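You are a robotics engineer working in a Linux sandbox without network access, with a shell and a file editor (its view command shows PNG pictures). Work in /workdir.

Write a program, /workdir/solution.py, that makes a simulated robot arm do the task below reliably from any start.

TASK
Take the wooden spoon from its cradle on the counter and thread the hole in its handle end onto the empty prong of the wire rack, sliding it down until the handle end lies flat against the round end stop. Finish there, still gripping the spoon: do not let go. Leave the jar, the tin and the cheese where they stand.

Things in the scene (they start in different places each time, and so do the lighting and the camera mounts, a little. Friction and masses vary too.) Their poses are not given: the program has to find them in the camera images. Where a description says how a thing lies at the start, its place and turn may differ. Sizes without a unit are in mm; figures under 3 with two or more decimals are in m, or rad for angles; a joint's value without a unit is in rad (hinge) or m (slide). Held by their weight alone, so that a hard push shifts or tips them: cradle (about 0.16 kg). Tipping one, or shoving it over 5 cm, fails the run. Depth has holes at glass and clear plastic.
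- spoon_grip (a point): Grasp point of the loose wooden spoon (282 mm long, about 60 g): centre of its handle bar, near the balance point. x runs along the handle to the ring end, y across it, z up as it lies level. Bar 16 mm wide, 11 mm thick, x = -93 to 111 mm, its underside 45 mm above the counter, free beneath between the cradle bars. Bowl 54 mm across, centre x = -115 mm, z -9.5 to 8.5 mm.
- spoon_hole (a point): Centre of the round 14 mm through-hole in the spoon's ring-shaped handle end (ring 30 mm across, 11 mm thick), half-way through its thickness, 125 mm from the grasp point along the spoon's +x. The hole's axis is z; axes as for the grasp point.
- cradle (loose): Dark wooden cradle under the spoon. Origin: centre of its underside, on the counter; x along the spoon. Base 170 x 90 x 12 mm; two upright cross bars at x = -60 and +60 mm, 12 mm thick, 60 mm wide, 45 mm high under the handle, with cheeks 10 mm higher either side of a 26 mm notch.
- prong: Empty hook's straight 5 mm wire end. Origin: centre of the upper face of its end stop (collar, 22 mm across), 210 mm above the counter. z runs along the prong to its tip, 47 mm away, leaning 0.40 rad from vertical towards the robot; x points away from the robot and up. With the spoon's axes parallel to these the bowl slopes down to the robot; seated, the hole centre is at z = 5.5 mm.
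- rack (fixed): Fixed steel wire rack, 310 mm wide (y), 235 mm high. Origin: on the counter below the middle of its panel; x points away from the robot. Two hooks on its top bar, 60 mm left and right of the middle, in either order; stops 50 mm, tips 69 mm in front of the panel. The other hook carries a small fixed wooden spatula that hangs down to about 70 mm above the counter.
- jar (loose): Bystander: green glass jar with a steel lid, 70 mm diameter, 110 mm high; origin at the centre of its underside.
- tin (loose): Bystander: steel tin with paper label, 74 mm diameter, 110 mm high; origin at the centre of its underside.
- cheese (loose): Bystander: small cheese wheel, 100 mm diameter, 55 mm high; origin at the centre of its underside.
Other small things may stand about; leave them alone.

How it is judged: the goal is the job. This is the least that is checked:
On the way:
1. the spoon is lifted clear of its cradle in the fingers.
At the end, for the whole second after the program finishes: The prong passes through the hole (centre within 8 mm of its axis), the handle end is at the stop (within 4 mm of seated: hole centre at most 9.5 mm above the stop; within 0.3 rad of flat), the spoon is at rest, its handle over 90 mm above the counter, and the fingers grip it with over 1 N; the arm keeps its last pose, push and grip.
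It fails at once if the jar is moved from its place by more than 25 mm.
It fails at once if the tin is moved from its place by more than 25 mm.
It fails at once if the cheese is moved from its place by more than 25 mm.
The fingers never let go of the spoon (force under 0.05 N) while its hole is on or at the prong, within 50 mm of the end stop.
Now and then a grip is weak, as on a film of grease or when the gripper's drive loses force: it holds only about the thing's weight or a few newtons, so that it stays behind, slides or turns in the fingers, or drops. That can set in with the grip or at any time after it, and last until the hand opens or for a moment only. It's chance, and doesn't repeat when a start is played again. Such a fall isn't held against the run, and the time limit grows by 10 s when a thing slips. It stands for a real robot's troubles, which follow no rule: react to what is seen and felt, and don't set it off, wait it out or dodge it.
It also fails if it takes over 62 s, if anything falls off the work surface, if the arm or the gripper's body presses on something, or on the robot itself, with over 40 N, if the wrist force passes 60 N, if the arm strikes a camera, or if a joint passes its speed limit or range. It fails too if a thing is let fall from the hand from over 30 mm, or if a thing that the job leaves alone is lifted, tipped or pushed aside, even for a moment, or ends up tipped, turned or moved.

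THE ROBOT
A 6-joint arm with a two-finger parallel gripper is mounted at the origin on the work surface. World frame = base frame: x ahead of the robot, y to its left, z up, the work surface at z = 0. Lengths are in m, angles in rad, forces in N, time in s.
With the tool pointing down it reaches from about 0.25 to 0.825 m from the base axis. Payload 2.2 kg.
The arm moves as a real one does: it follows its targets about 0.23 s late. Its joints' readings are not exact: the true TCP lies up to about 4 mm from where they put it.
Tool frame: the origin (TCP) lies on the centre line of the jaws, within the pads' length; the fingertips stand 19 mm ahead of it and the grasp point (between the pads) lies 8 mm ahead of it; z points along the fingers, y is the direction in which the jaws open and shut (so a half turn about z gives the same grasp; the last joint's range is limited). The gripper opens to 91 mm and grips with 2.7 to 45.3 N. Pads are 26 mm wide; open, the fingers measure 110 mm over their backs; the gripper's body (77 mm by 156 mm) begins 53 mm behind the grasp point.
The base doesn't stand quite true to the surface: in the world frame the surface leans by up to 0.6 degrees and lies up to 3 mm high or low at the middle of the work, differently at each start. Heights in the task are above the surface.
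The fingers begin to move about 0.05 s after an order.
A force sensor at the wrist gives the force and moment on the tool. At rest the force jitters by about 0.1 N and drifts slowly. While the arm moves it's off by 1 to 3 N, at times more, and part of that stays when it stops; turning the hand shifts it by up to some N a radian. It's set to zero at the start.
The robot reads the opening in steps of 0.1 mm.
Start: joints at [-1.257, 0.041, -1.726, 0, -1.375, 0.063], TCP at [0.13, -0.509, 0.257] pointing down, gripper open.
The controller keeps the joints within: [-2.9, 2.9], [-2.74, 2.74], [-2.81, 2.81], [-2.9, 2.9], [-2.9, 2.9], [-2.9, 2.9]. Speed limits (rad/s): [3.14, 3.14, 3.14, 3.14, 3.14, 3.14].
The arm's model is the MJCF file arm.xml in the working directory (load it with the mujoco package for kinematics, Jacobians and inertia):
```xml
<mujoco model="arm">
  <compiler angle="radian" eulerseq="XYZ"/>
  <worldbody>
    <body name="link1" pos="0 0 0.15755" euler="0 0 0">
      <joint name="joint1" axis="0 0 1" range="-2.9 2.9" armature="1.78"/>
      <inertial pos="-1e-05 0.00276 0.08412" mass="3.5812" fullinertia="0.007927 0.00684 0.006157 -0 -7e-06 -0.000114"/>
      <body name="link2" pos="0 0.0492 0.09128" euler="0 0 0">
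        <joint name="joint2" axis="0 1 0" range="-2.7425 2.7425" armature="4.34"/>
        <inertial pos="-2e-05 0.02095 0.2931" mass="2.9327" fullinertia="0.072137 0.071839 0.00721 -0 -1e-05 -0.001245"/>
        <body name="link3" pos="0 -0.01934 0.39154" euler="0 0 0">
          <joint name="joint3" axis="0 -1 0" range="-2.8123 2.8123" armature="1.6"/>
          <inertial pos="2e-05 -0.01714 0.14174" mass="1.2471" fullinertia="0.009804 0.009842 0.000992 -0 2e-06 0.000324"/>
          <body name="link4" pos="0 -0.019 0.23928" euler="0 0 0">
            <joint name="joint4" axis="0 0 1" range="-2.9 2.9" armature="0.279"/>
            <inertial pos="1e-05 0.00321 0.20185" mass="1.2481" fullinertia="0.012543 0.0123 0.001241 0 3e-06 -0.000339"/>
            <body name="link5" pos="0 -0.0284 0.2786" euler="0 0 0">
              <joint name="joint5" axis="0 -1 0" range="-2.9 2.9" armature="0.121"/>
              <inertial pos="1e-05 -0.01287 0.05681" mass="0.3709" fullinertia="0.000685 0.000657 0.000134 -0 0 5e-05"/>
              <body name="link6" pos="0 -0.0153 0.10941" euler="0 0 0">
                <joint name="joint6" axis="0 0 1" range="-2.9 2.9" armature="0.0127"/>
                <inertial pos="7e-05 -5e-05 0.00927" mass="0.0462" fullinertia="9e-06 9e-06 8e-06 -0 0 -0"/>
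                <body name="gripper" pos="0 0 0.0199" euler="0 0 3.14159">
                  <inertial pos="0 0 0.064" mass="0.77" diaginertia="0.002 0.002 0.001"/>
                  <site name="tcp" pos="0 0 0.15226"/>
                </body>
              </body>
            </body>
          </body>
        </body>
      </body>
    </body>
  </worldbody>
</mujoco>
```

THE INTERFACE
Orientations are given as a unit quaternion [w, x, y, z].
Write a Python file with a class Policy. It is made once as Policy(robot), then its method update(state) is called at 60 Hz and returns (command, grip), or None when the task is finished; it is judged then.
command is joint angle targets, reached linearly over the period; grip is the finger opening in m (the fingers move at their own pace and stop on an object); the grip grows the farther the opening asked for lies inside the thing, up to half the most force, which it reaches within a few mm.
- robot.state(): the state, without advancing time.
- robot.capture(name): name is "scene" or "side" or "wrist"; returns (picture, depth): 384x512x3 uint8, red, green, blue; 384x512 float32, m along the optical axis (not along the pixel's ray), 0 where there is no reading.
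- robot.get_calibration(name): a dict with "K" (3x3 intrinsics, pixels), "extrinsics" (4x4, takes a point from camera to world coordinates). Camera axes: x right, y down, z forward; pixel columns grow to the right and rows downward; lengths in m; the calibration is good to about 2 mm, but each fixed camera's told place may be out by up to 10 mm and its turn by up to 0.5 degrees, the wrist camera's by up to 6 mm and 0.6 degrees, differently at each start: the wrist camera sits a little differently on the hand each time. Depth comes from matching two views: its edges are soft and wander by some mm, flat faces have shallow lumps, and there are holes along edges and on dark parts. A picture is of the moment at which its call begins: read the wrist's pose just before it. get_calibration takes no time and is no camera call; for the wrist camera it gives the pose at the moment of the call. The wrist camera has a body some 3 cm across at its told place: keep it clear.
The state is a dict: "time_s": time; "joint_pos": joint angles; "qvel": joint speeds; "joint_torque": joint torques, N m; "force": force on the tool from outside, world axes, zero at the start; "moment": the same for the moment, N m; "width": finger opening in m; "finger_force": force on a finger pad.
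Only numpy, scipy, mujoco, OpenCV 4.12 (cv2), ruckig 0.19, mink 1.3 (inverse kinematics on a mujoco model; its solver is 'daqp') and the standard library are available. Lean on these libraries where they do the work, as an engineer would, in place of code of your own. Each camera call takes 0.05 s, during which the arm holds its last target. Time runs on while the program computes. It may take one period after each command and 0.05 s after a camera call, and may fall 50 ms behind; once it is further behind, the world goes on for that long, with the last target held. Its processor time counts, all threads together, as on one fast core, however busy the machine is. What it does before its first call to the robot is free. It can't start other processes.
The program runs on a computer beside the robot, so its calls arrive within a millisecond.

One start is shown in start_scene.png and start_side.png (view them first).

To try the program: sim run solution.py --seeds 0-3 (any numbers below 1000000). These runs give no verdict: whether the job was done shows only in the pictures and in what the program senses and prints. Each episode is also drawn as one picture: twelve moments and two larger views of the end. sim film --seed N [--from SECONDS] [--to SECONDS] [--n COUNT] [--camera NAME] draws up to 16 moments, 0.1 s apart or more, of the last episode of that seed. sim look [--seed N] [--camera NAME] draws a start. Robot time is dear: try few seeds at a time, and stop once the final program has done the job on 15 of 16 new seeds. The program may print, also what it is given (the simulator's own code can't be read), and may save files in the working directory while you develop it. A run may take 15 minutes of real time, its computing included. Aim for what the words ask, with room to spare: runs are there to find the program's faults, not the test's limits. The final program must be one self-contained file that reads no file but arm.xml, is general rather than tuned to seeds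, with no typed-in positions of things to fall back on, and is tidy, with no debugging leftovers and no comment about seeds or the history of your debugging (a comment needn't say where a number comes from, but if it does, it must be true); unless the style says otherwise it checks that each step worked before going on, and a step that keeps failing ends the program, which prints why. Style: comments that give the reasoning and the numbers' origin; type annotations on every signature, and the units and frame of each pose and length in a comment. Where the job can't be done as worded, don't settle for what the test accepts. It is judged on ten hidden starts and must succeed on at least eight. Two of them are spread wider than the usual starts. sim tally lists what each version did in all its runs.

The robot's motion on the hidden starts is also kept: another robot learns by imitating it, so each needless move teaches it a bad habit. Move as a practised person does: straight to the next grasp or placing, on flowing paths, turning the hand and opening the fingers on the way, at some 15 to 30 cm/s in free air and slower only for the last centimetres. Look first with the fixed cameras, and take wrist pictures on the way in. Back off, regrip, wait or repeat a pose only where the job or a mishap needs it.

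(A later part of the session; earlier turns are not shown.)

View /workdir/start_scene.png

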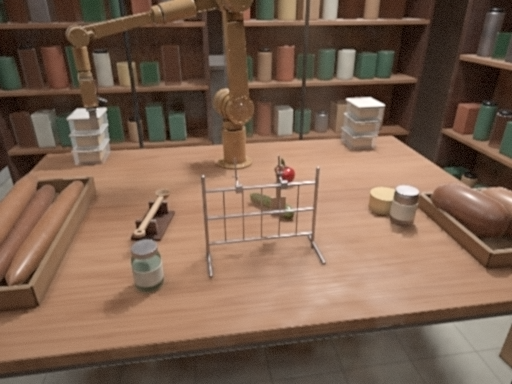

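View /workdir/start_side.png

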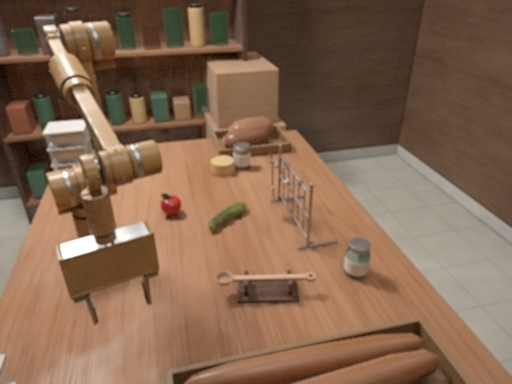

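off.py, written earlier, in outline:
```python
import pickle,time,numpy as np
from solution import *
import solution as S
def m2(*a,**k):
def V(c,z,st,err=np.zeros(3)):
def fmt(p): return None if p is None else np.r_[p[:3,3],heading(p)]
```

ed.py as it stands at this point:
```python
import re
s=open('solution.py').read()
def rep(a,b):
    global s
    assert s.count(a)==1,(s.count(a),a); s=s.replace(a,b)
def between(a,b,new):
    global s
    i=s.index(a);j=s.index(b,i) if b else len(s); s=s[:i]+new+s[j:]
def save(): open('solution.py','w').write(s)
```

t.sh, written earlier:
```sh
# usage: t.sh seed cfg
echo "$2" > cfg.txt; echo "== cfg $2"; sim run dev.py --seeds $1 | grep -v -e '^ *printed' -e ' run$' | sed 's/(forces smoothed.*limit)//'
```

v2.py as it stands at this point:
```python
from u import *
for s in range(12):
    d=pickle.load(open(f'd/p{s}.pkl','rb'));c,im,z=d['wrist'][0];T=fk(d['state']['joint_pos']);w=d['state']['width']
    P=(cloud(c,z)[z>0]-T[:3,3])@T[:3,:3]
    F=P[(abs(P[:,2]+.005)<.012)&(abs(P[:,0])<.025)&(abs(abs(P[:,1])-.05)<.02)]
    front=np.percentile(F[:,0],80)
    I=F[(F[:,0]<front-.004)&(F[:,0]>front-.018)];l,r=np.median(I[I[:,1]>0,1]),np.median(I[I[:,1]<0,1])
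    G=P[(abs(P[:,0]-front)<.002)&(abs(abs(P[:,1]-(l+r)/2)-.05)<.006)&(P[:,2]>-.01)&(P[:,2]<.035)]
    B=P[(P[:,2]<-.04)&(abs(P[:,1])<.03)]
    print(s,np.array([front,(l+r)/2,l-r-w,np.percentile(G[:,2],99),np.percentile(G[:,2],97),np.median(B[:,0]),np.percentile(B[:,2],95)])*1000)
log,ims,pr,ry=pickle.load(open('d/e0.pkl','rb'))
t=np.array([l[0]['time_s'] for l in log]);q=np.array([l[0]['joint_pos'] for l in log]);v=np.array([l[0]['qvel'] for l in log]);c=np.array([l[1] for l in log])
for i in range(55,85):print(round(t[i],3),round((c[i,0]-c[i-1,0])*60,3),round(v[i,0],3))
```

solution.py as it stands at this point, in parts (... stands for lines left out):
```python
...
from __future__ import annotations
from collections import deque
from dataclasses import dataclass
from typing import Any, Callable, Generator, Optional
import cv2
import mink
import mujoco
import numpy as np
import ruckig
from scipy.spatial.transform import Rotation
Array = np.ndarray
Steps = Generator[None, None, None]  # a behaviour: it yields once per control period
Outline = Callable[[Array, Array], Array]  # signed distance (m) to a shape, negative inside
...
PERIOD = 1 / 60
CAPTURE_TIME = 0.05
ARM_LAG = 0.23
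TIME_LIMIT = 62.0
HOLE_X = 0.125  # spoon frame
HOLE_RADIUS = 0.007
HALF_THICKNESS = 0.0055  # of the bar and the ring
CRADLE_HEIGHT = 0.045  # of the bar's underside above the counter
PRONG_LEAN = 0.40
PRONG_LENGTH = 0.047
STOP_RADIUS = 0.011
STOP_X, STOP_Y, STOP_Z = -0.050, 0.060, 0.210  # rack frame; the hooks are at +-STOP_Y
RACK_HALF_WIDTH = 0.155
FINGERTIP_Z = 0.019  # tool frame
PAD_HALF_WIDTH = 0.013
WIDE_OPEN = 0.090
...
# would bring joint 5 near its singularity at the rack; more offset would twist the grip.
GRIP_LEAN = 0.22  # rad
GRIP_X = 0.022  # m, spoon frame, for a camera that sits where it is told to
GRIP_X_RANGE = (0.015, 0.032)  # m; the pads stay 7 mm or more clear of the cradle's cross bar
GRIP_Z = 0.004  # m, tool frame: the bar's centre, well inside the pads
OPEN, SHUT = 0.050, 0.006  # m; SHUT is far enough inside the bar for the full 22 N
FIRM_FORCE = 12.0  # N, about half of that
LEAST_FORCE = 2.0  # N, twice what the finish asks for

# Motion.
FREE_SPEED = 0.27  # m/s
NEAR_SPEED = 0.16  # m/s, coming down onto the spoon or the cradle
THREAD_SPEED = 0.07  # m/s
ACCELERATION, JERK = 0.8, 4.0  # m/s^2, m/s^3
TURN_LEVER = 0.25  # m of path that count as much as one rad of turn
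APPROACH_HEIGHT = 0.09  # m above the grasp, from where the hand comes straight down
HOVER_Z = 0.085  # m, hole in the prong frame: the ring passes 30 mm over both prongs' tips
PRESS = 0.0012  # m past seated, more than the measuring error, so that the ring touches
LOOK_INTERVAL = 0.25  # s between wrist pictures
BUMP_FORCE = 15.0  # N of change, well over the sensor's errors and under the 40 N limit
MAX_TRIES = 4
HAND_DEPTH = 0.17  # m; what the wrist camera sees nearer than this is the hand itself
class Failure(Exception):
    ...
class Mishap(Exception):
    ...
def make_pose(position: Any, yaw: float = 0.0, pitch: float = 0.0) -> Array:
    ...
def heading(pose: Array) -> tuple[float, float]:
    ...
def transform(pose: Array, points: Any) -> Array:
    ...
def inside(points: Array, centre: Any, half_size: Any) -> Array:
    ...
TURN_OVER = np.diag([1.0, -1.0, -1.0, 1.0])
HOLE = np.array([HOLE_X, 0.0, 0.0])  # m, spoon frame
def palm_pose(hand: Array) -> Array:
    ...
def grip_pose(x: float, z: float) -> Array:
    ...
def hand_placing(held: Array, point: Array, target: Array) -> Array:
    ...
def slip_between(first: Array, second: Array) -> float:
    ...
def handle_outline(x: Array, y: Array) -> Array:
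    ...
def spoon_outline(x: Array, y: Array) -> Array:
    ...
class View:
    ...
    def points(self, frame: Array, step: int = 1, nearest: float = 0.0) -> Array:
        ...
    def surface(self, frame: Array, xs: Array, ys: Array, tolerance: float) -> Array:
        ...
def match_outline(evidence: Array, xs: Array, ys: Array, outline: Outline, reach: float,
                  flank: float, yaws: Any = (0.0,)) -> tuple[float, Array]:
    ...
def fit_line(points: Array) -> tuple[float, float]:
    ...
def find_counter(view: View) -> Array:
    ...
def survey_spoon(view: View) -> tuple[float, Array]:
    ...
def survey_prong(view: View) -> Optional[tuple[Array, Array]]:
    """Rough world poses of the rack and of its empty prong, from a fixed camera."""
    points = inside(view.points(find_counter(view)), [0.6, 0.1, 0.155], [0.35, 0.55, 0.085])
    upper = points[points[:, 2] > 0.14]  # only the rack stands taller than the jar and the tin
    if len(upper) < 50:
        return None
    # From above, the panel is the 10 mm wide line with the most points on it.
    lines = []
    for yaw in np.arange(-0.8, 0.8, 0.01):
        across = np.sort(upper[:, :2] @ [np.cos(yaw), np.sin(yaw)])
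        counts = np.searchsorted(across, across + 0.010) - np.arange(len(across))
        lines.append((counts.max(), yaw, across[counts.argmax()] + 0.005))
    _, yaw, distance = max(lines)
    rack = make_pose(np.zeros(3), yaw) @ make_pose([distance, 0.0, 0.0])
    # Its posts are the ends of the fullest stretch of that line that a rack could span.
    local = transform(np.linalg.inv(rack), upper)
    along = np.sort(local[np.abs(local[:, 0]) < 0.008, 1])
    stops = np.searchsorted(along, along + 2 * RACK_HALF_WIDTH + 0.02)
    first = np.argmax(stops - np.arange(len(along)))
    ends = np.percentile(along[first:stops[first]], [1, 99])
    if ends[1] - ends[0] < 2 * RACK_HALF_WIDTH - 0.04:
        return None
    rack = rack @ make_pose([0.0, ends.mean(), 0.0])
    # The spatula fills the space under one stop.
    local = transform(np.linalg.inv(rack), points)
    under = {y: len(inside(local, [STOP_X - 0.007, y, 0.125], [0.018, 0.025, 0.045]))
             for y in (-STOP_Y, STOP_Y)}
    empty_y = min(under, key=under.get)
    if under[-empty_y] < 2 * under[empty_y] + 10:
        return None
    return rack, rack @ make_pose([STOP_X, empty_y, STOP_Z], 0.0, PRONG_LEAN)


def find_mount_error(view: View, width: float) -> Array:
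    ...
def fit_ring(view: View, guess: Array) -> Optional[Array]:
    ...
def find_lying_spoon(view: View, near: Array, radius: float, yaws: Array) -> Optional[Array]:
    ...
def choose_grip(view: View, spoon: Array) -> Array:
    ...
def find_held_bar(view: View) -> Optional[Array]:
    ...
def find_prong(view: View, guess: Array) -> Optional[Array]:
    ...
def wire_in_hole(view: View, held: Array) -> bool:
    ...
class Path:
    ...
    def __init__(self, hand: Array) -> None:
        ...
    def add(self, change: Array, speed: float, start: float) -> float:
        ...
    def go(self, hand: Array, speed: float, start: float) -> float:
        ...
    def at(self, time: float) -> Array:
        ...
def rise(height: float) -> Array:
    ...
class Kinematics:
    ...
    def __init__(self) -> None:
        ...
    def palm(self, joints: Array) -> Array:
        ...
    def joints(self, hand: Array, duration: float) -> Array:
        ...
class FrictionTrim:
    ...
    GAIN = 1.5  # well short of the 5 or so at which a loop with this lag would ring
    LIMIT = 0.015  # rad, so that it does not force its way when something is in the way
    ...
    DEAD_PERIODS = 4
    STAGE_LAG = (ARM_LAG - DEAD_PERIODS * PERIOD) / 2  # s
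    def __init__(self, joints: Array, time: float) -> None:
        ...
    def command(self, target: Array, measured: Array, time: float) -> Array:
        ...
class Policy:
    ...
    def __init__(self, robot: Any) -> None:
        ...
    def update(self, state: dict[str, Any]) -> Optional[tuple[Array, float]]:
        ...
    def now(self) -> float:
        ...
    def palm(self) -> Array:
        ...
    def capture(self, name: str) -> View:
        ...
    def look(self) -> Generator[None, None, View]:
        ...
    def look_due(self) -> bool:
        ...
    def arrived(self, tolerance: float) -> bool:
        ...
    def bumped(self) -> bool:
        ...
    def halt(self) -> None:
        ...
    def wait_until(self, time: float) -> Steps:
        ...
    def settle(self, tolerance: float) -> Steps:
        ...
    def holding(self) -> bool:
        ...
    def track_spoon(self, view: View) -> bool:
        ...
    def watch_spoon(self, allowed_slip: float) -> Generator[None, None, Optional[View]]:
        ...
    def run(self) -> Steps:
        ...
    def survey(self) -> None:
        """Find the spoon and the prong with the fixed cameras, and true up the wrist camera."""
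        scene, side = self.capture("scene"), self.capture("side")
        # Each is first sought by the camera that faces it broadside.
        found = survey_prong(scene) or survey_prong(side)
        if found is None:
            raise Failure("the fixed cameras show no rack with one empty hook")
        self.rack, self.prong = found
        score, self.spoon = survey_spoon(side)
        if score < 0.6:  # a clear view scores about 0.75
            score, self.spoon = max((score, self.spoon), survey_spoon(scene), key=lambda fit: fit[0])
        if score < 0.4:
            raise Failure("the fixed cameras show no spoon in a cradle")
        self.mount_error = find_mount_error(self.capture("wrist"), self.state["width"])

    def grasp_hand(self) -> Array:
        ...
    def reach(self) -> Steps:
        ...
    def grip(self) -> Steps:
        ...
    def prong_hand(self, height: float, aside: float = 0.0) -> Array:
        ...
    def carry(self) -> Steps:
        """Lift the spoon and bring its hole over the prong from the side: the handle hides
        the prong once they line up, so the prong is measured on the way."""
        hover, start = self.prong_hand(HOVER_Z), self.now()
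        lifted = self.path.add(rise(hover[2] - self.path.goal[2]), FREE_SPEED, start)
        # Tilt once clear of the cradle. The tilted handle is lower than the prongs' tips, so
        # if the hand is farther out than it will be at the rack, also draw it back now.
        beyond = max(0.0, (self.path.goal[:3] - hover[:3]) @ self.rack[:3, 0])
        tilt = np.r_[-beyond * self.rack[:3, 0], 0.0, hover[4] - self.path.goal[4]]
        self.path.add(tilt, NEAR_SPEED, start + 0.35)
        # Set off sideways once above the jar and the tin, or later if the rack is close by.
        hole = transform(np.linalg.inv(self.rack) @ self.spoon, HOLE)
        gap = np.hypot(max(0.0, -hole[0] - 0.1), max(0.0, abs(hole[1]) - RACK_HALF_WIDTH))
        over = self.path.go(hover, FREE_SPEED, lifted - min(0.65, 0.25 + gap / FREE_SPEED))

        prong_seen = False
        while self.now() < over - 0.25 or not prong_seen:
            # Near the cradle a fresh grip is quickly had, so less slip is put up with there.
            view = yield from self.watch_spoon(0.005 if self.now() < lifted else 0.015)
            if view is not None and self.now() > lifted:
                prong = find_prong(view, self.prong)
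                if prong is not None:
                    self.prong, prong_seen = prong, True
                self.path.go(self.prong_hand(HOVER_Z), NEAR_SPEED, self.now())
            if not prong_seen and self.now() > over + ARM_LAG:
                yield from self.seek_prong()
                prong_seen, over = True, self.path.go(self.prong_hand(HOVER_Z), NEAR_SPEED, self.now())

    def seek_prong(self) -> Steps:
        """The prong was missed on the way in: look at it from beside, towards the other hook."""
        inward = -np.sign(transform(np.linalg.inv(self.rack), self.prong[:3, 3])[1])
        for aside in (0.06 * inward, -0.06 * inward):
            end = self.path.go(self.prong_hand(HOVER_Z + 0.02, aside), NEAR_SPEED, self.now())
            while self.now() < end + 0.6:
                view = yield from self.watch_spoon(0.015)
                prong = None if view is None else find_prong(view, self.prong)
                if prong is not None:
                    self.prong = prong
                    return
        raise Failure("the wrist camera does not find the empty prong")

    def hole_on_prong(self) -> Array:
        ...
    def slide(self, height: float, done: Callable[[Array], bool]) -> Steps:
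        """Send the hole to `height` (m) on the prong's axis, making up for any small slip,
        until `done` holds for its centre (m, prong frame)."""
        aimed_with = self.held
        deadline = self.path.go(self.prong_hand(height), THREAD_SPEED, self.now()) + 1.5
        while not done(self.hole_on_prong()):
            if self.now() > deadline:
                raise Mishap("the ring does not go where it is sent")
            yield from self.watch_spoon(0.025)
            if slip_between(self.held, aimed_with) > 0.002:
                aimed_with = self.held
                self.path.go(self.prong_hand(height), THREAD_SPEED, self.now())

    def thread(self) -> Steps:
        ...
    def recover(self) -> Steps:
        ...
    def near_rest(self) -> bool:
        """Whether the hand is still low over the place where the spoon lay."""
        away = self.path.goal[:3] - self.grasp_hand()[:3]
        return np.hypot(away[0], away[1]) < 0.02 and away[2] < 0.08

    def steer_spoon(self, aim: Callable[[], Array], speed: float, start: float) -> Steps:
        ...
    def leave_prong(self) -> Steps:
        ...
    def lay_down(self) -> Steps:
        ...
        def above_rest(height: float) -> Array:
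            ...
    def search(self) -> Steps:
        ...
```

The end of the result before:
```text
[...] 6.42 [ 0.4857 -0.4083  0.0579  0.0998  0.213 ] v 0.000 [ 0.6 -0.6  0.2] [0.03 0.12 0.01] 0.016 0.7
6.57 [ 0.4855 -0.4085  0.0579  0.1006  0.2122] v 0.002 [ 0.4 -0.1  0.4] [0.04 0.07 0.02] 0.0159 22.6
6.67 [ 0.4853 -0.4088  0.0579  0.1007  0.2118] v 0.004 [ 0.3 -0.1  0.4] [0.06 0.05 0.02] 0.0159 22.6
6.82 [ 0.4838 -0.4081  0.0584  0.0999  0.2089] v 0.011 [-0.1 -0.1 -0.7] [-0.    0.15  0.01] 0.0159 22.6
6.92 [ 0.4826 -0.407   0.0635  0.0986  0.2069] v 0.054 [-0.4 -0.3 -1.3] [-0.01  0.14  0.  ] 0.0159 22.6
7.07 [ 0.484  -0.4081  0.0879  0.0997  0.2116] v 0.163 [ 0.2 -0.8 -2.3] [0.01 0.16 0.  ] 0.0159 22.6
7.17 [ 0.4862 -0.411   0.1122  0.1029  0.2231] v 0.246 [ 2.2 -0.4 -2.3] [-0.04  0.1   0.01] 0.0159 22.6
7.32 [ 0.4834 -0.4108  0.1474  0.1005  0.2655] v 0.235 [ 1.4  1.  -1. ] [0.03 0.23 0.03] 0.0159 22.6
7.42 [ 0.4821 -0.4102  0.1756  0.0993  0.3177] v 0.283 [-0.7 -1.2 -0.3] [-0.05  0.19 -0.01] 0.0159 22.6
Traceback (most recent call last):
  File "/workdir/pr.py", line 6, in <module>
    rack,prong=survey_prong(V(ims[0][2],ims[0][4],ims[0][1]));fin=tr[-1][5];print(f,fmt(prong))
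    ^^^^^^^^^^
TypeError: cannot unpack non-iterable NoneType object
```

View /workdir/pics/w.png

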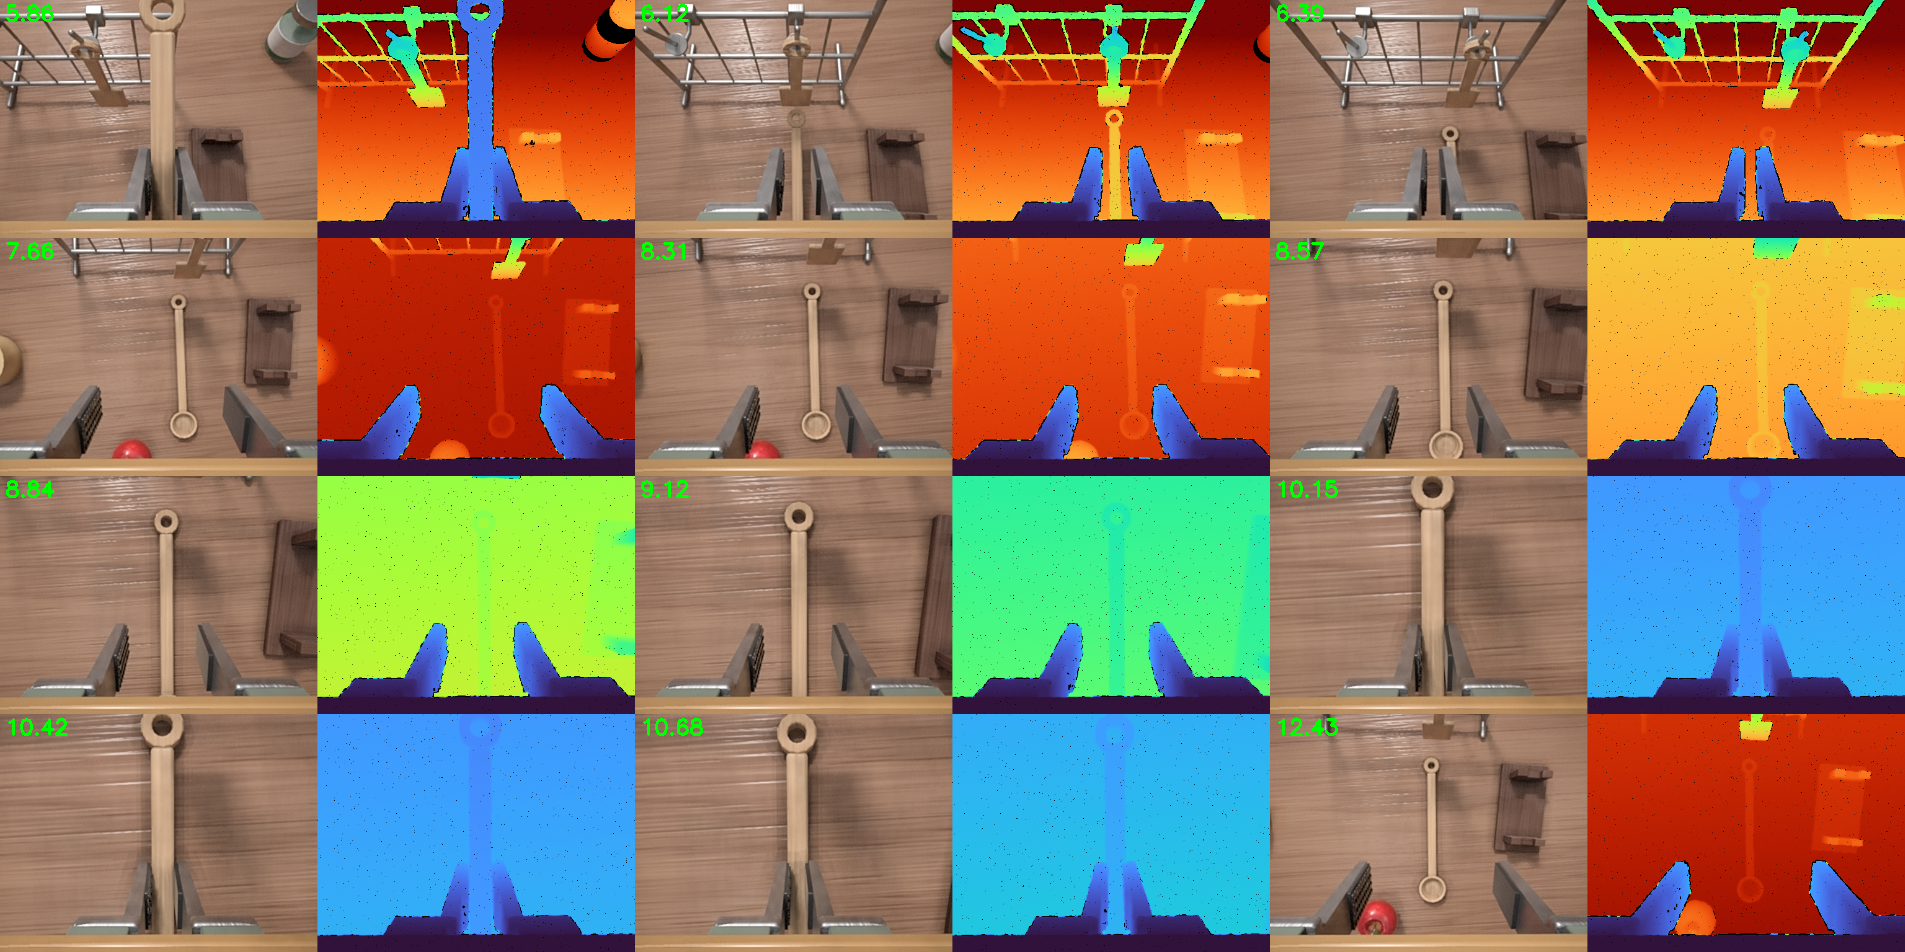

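```bash
cd /workdir; cat > rk.py <<'E'
from off import *
import sys,cv2
log,ims,tr,err=pickle.load(open(sys.argv[1],'rb'));T=[]
for k in (0,1):
    v=V(ims[k][2],ims[k][4],ims[k][1]);r=survey_prong(v);print(r and (fmt(r[0]),fmt(r[1])))
    P=inside(v.points(find_counter(v)),[0.6, 0.1, 0.155], [0.35, 0.55, 0.085]);P=P[np.argsort(P[:,2])]
    o=np.zeros((768,1024,3),'u1');col=cv2.applyColorMap(np.clip((P[:,2]-.07)/.17*255,0,255).astype('u1')[:,None],cv2.COLORMAP_TURBO)[:,0]
    o[((.96-P[:,0])*900).astype(int),((.66-P[:,1])*900).astype(int)]=col
    T.append(np.hstack([cv2.resize(ims[k][3][:,:,::-1],None,fx=2,fy=2),cv2.dilate(o,np.ones((2,2)))]))
cv2.imwrite('pics/w.png',np.vstack(T))
E
python rk.py d/r651265.pkl
```

View /workdir/pics/w.png

```text
None
(array([0.6178, 0.2662, 0.    , 0.01  , 0.    ]), array([0.5684, 0.2057, 0.21  , 0.01  , 0.4   ]))
```

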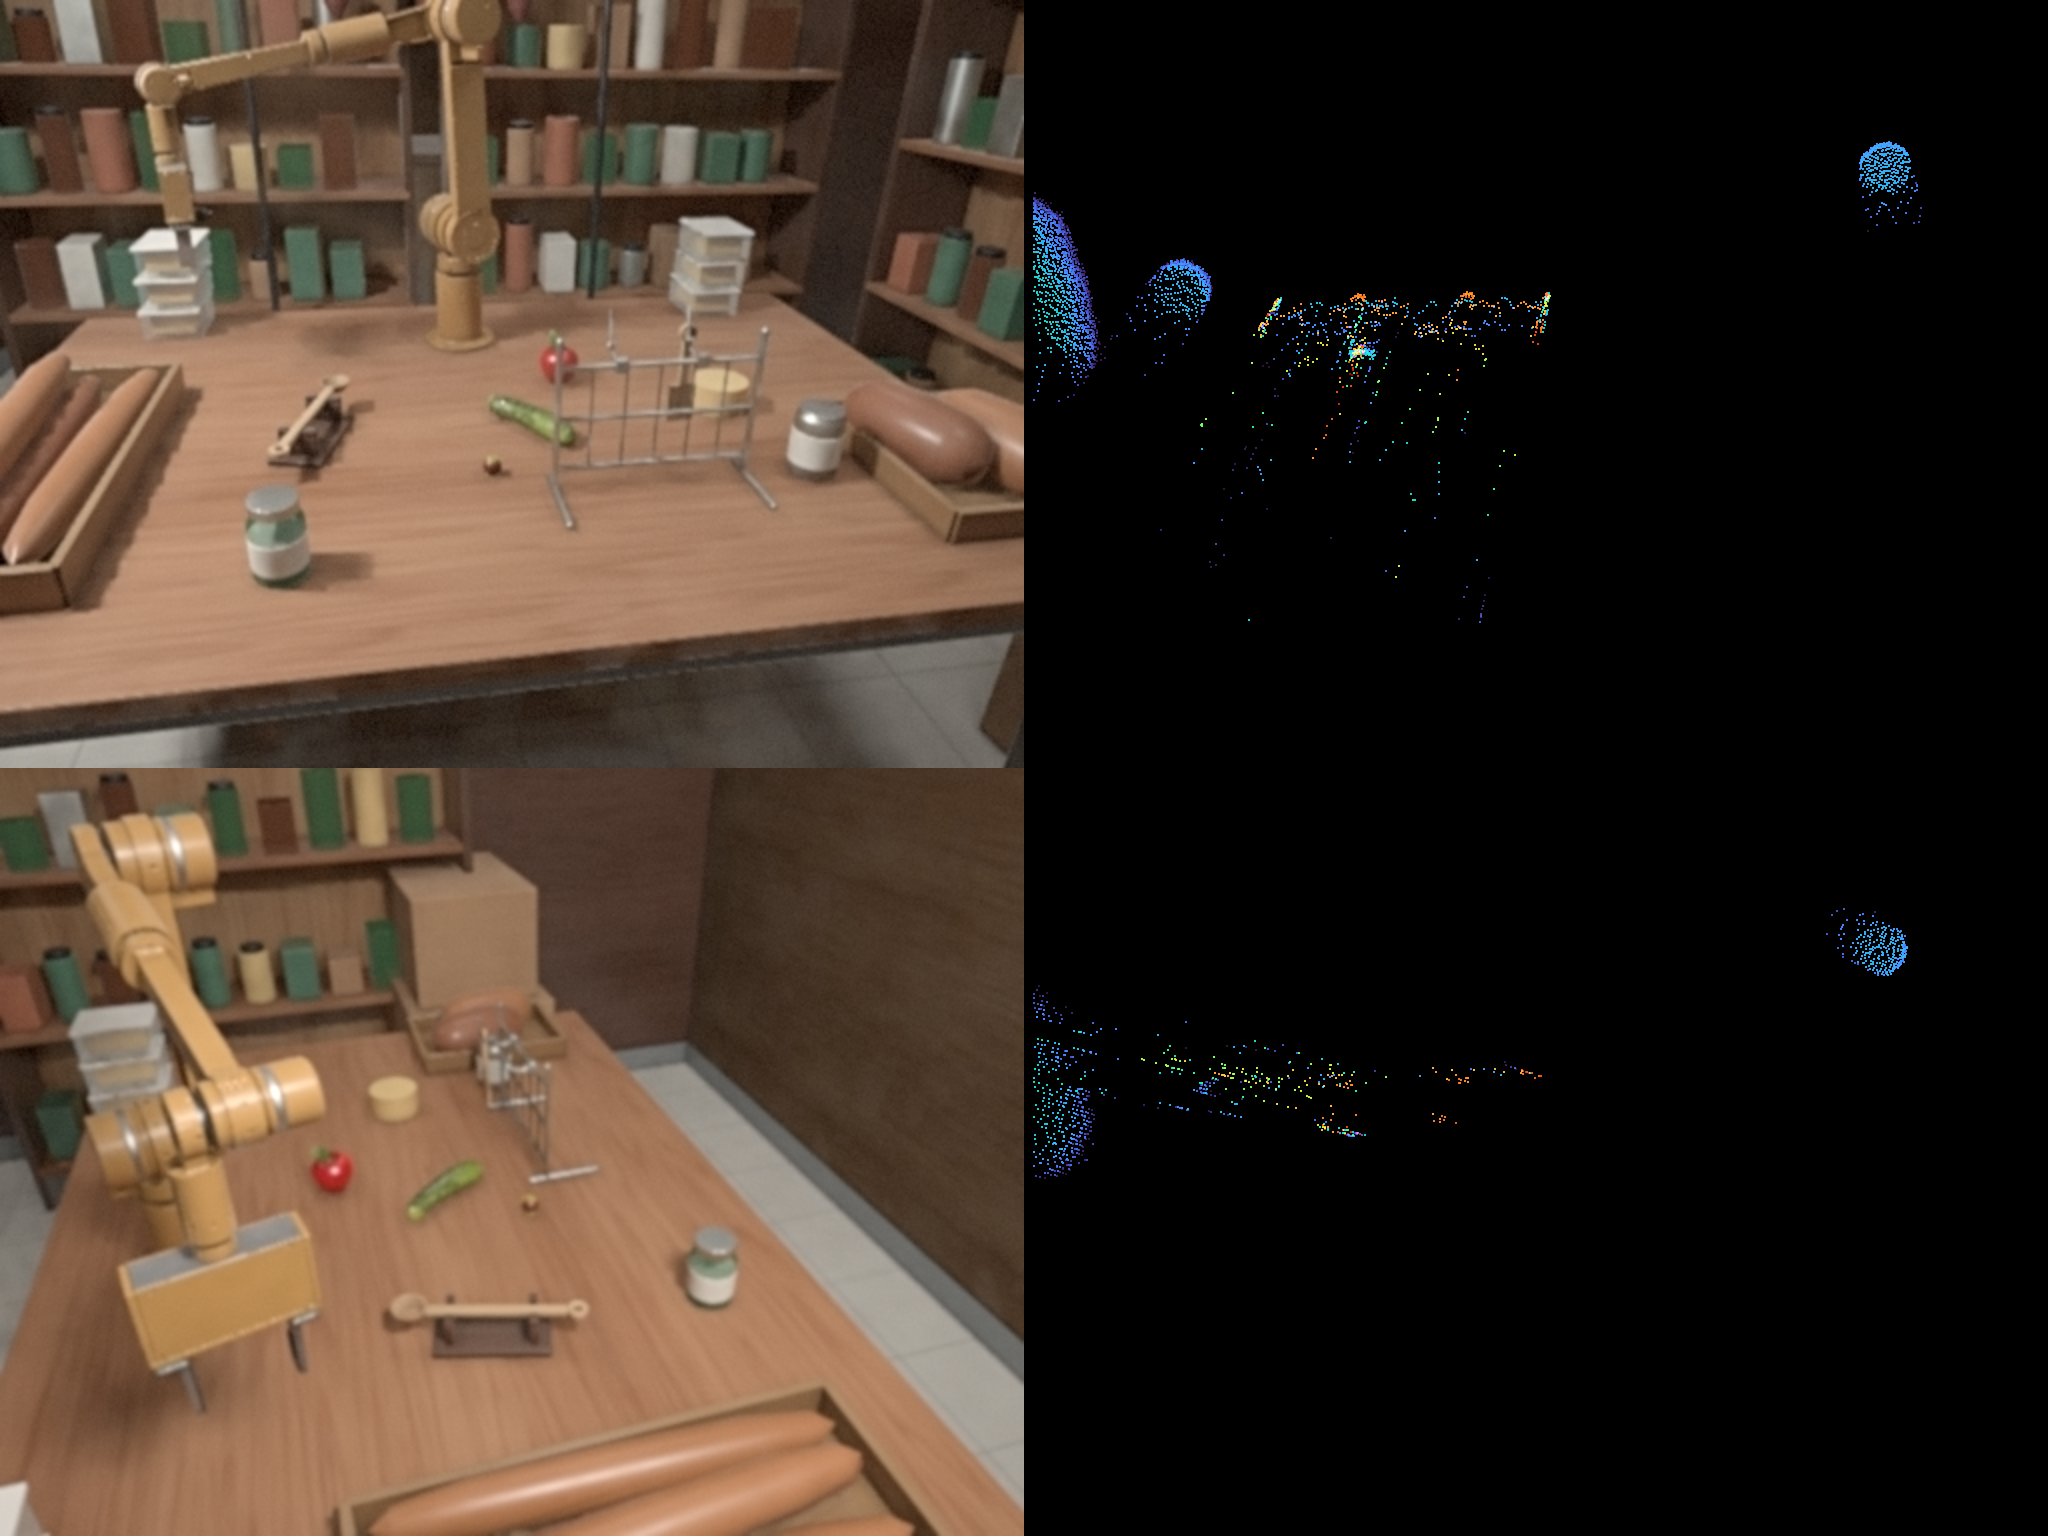

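```bash
cd /workdir; python - <<'E'
from ed import *
between("    upper = points[points[:, 2] > 0.14]","    # The spatula fills",'''    upper = points[points[:, 2] > 0.145]  # little but the rack stands this tall
    # From above, the rack is two dense spots, its posts, with the top bar between them.
    cell, half = 0.005, 30  # m; the posts' centres are 30 cells from the middle
    edges = np.arange(-1.0, 1.0, cell)
    fits = []
    for yaw in np.arange(-0.8, 0.8, 0.02):
        local = transform(make_pose(np.zeros(3), -yaw), upper)
        counts = np.histogram2d(local[:, 0], local[:, 1], [edges, edges])[0].astype(np.float32)
        density = np.sqrt(cv2.GaussianBlur(counts, None, 1.0))  # the root tames big clumps
        posts = np.minimum(np.roll(density, half, axis=1), np.roll(density, -half, axis=1))
        _, score, _, (column, row) = cv2.minMaxLoc(posts * cv2.blur(density, (2 * half, 1)))
        fits.append((score, yaw, edges[row] + cell / 2, edges[column] + cell / 2))
    score, yaw, x, y = max(fits)
    if score < 0.3:  # a rack scores about 1
        return None
    rack = make_pose(np.zeros(3), yaw) @ make_pose([x, y, 0.0])
''')
rep('''of its empty prong, from a fixed camera."""''','''of its empty prong, from a camera facing its panel."""''')
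rep('''        scene, side = self.capture("scene"), self.capture("side")
        # Each is first sought by the camera that faces it broadside.
        found = survey_prong(scene) or survey_prong(side)
        if found is None:
            raise Failure("the fixed cameras show no rack with one empty hook")
''','''        scene, side = self.capture("scene"), self.capture("side")
        # The side camera sees the rack edge on, which is no use, but the spoon broadside.
        found = survey_prong(scene) or survey_prong(self.capture("scene"))
        if found is None:
            raise Failure("the scene camera shows no rack with one empty hook")
''')
save()
E
cat > rk2.py <<'E'
from off import *
import glob,builtins
S.max=lambda *a,**k:(lambda r:(scores.append(r[0]) if isinstance(r,tuple) else 0,r)[1])(builtins.max(*a,**k))
for f in sorted(glob.glob('d/r*.pkl')):
    log,ims,tr,err=pickle.load(open(f,'rb'));t=time.time();r=survey_prong(V(ims[0][2],ims[0][4],ims[0][1]))
    print(f,r and (fmt(r[1]),(r[1][:3,3]-tr[-1][5])*1000),np.round(sc(),2),round(time.time()-t,2))
for s in range(12):
    d=pickle.load(open(f'd/p{s}.pkl','rb'));print([fmt(survey_prong(V(c,z,d['state']))[1]) for c,im,z in d['scene']],np.round(sc(),2))
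E
python rk2.py
```

```text
d/r278605.pkl (array([ 0.596 ,  0.0684,  0.21  , -0.16  ,  0.4   ]), array([0.1135, 5.3946, 0.0432])) [1.45] 0.44
d/r301912.pkl (array([ 0.562 ,  0.0165,  0.21  , -0.1   ,  0.4   ]), array([0.3495, 4.208 , 0.2371])) [1.2] 0.44
d/r316807.pkl (array([ 0.6732, -0.007 ,  0.21  ,  0.12  ,  0.4   ]), array([-4.1758,  3.0507, -0.1103])) [1.86] 0.38
d/r363114.pkl (array([0.6325, 0.0375, 0.21  , 0.    , 0.4   ]), array([-3.1216, -7.6769,  3.7503])) [1.47] 0.31
d/r368415.pkl (array([0.6349, 0.1848, 0.21  , 0.12  , 0.4   ]), array([ 0.7192, 10.7268,  1.5256])) [1.72] 0.33
d/r413332.pkl (array([0.5909, 0.0512, 0.21  , 0.04  , 0.4   ]), array([ 8.5305,  3.9775, -0.8092])) [0.99] 0.33
d/r461240.pkl (array([0.6027, 0.0278, 0.21  , 0.1   , 0.4   ]), array([ 3.039,  9.901, -1.754])) [1.16] 0.31
d/r486543.pkl (array([ 0.6631,  0.001 ,  0.21  , -0.04  ,  0.4   ]), array([ 1.6168,  2.9175, -1.7235])) [1.79] 0.34
d/r491544.pkl (array([0.5129, 0.1404, 0.21  , 0.14  , 0.4   ]), array([ 0.2075,  2.7902, -0.0592])) [0.73] 0.27
d/r556168.pkl (array([ 0.6483, -0.0064,  0.21  , -0.06  ,  0.4   ]), array([ 0.8699,  6.1157, -2.4369])) [1.57] 0.25
d/r610002.pkl (array([0.5371, 0.0313, 0.21  , 0.1   , 0.4   ]), array([10.2317,  8.9485, -3.1333])) [0.94] 0.37
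d/r629271.pkl (array([0.6425, 0.0925, 0.21  , 0.    , 0.4   ]), array([-4.675 ,  7.2764, -2.0517])) [1.52] 0.43
d/r651265.pkl (array([0.5725, 0.1725, 0.21  , 0.    , 0.4   ]), array([  4.0918, -33.2376,   0.    ])) [0.95] 0.4
d/r673885.pkl (array([ 0.57  ,  0.2139,  0.21  , -0.18  ,  0.4   ]), array([-7.2456,  8.4401,  1.6679])) [1.03] 0.44
d/r693240.pkl (array([ 0.5652, -0.0287,  0.21  ,  0.06  ,  0.4   ]), array([ 1.0738, -1.6352, -2.4643])) [0.85] 0.41
d/r724653.pkl (array([ 0.6165,  0.1308,  0.21  , -0.06  ,  0.4   ]), array([ 1.217 , 10.5188, -1.3998])) [1.17] 0.42
[array([ 0.5737,  0.1253,  0.21  , -0.22  ,  0.4   ]), array([ 0.5737,  0.1253,  0.21  , -0.22  ,  0.4   ])] [0.92 1.1 ]
[array([0.6041, 0.1746, 0.21  , 0.02  , 0.4   ]), array([0.6041, 0.1746, 0.21  , 0.02  , 0.4   ])] [1.35 1.24]
[array([ 0.6299,  0.1079,  0.21  , -0.12  ,  0.4   ]), array([ 0.6291,  0.1108,  0.21  , -0.14  ,  0.4   ])] [1.62 1.58]
[array([0.6425, 0.0975, 0.21  , 0.    , 0.4   ]), array([0.6375, 0.0975, 0.21  , 0.    , 0.4   ])] [1.75 1.72]
[array([0.6325, 0.1225, 0.21  , 0.    , 0.4   ]), array([ 0.635 ,  0.1198,  0.21  , -0.02  ,  0.4   ])] [1.48 1.49]
[array([ 0.6122,  0.1591,  0.21  , -0.08  ,  0.4   ]), array([ 0.6167,  0.1617,  0.21  , -0.1   ,  0.4   ])] [1.11 0.99]
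[array([0.5487, 0.0233, 0.21  , 0.12  , 0.4   ]), array([0.5502, 0.0195, 0.21  , 0.14  , 0.4   ])] [0.99 0.83]
[array([ 0.572 ,  0.1662,  0.21  , -0.1   ,  0.4   ]), array([ 0.5769,  0.1657,  0.21  , -0.1   ,  0.4   ])] [1.12 1.11]
[array([ 0.6655,  0.197 ,  0.21  , -0.1   ,  0.4   ]), array([ 0.6655,  0.197 ,  0.21  , -0.1   ,  0.4   ])] [1.45 1.53]
[array([ 0.5435,  0.0566,  0.21  , -0.16  ,  0.4   ]), array([ 0.5435,  0.0566,  0.21  , -0.16  ,  0.4   ])] [1.47 1.32]
[array([ 0.6165,  0.1308,  0.21  , -0.06  ,  0.4   ]), array([ 0.6165,  0.1308,  0.21  , -0.06  ,  0.4   ])] [1.17 1.46]
[array([0.6325, 0.0375, 0.21  , 0.    , 0.4   ]), array([0.6325, 0.0375, 0.21  , 0.    , 0.4   ])] [1.47 1.45]
```

```bash
cd /workdir; python - <<'E'
from ed import *
rep("if score < 0.3:  # a rack scores about 1","if score < 0.2:  # a rack scores 0.7 to 1.9, the less the farther from the camera")
rep('''        prong_seen = False
        while self.now() < over - 0.25 or not prong_seen:
            # Near the cradle a fresh grip is quickly had, so less slip is put up with there.
            view = yield from self.watch_spoon(0.005 if self.now() < lifted else 0.015)
''','''        prong_seen, firm_at = False, start
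        while self.now() < over - 0.25 or not prong_seen:
            view = yield from self.watch_spoon(CARRY_SLIP)
            # A failing grip is not taken to the prong, where the spoon must not be lost.
            # Just over the cradle it is best given up at once, while the spoon cannot fall.
            if self.state["finger_force"] >= FIRM_FORCE:
                firm_at = self.now()
            elif self.near_rest() or self.now() > firm_at + 0.4:
                raise Mishap("the grip has gone weak")
''')
rep("self.watch_spoon(0.015)","self.watch_spoon(CARRY_SLIP)")
rep("self.watch_spoon(0.025)","self.watch_spoon(THREAD_SLIP)")
rep("LEAST_FORCE = 2.0  # N, twice what the finish asks for\n","LEAST_FORCE = 2.0  # N, twice what the finish asks for\nCARRY_SLIP = 0.014  # m of slip that is made up for by aiming anew; more calls for a fresh grip\nTHREAD_SLIP = 0.025  # m, the same on the prong, where backing off has its own risk\n")
rep("away = self.path.goal[:3] - self.grasp_hand()[:3]","away = self.path.at(self.now())[:3] - self.grasp_hand()[:3]")
save()
E
sh t.sh 12 None; sh t.sh 30 "(0.65,0.3,0.004)"; sh t.sh 31 "(1.1,0.3,0.004)"; sh t.sh 32 "(2.3,0.3,0.004)";  sh t.sh 33 "(1.6,0.09,0.0003)"; sh t.sh 34 "(1.3,99,0.00003)"
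```

```text
== cfg None
seed 12: ran (10.07 s, 0.33 s of it while the program computed)
  peaks : {'wrist_N': 2.78, 'joint_speed': 0.31}
    The spoon is threaded, seated and held.
    d/r651265.pkl t 8.7 hole [0.4065 0.0604 5.0831] maxlat 2.2 ff 22.6 weak ticks 1 slip 0.7 q [ 0.56 -0.32 -2.36 -0.54 -0.63  0.91]
seed 12 drawn, picture: /workdir/pics/film_50_12.png
== cfg (0.65,0.3,0.004)
seed 30: ran (15.31 s, 0.96 s of it while the program computed)
  peaks : {'wrist_N': 2.26, 'joint_speed': 0.68}
    At 5.4 s the spoon has slipped in the fingers.
    The spoon is threaded, seated and held.
    d/r536791.pkl t 13.9 hole [ 0.1952 -0.5053  4.5299] maxlat 1.7 ff 22.6 weak ticks 16 slip 0.7 q [ 0.11 -0.27 -2.29 -0.05 -0.51  0.08]
seed 30 drawn, picture: /workdir/pics/film_51_30.png
== cfg (1.1,0.3,0.004)
seed 31: ran (11.9 s, 0.95 s of it while the program computed)
  peaks : {'wrist_N': 1.95, 'joint_speed': 0.24}
    At 5.3 s the spoon has slipped in the fingers.
    Giving up: the spoon is not to be found.
    d/r535856.pkl t 10.4 hole [ -25.9685 -523.4173  112.0998] maxlat 0 ff 0.0 weak ticks 18 slip 0.1 q [-0.52 -0.   -1.68  0.08 -1.26 -0.38]
seed 31 drawn, picture: /workdir/pics/film_52_31.png
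== cfg (2.3,0.3,0.004)
seed 32: ran (16.11 s, 1.07 s of it while the program computed)
  peaks : {'wrist_N': 2.32, 'joint_speed': 0.41}
    At 6.7 s the spoon has slipped in the fingers.
    Giving up: the spoon is not to be found.
    d/r590053.pkl t 14.6 hole [  53.5686 -316.0066   72.376 ] maxlat 0 ff 0.0 weak ticks 17 slip 12.6 q [-0.06 -0.21 -1.88  0.01 -1.25 -0.05]
seed 32 drawn, picture: /workdir/pics/film_53_32.png
== cfg (1.6,0.09,0.0003)
seed 33: ran (10.61 s, 0.53 s of it while the program computed)
  peaks : {'wrist_N': 3.27, 'joint_speed': 0.46}
    The spoon is threaded, seated and held.
    d/r588469.pkl t 9.2 hole [0.717  0.3552 5.7058] maxlat 1.7 ff 22.6 weak ticks 1 slip 0.9 q [ 0.71  0.03 -2.06 -0.71 -0.77  1.36]
seed 33 drawn, picture: /workdir/pics/film_54_33.png
== cfg (1.3,99,0.00003)
seed 34: ran (16.42 s, 0.41 s of it while the program computed)
  peaks : {'wrist_N': 2.61, 'joint_speed': 0.34}
    At 6.3 s the grip has gone weak.
    The spoon is threaded, seated and held.
    d/r609309.pkl t 15.1 hole [1.4347 0.5234 6.2629] maxlat 2.2 ff 22.6 weak ticks 183 slip 1.1 q [ 0.58 -0.18 -2.26 -0.55 -0.58  0.91]
seed 34 drawn, picture: /workdir/pics/film_55_34.png
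```

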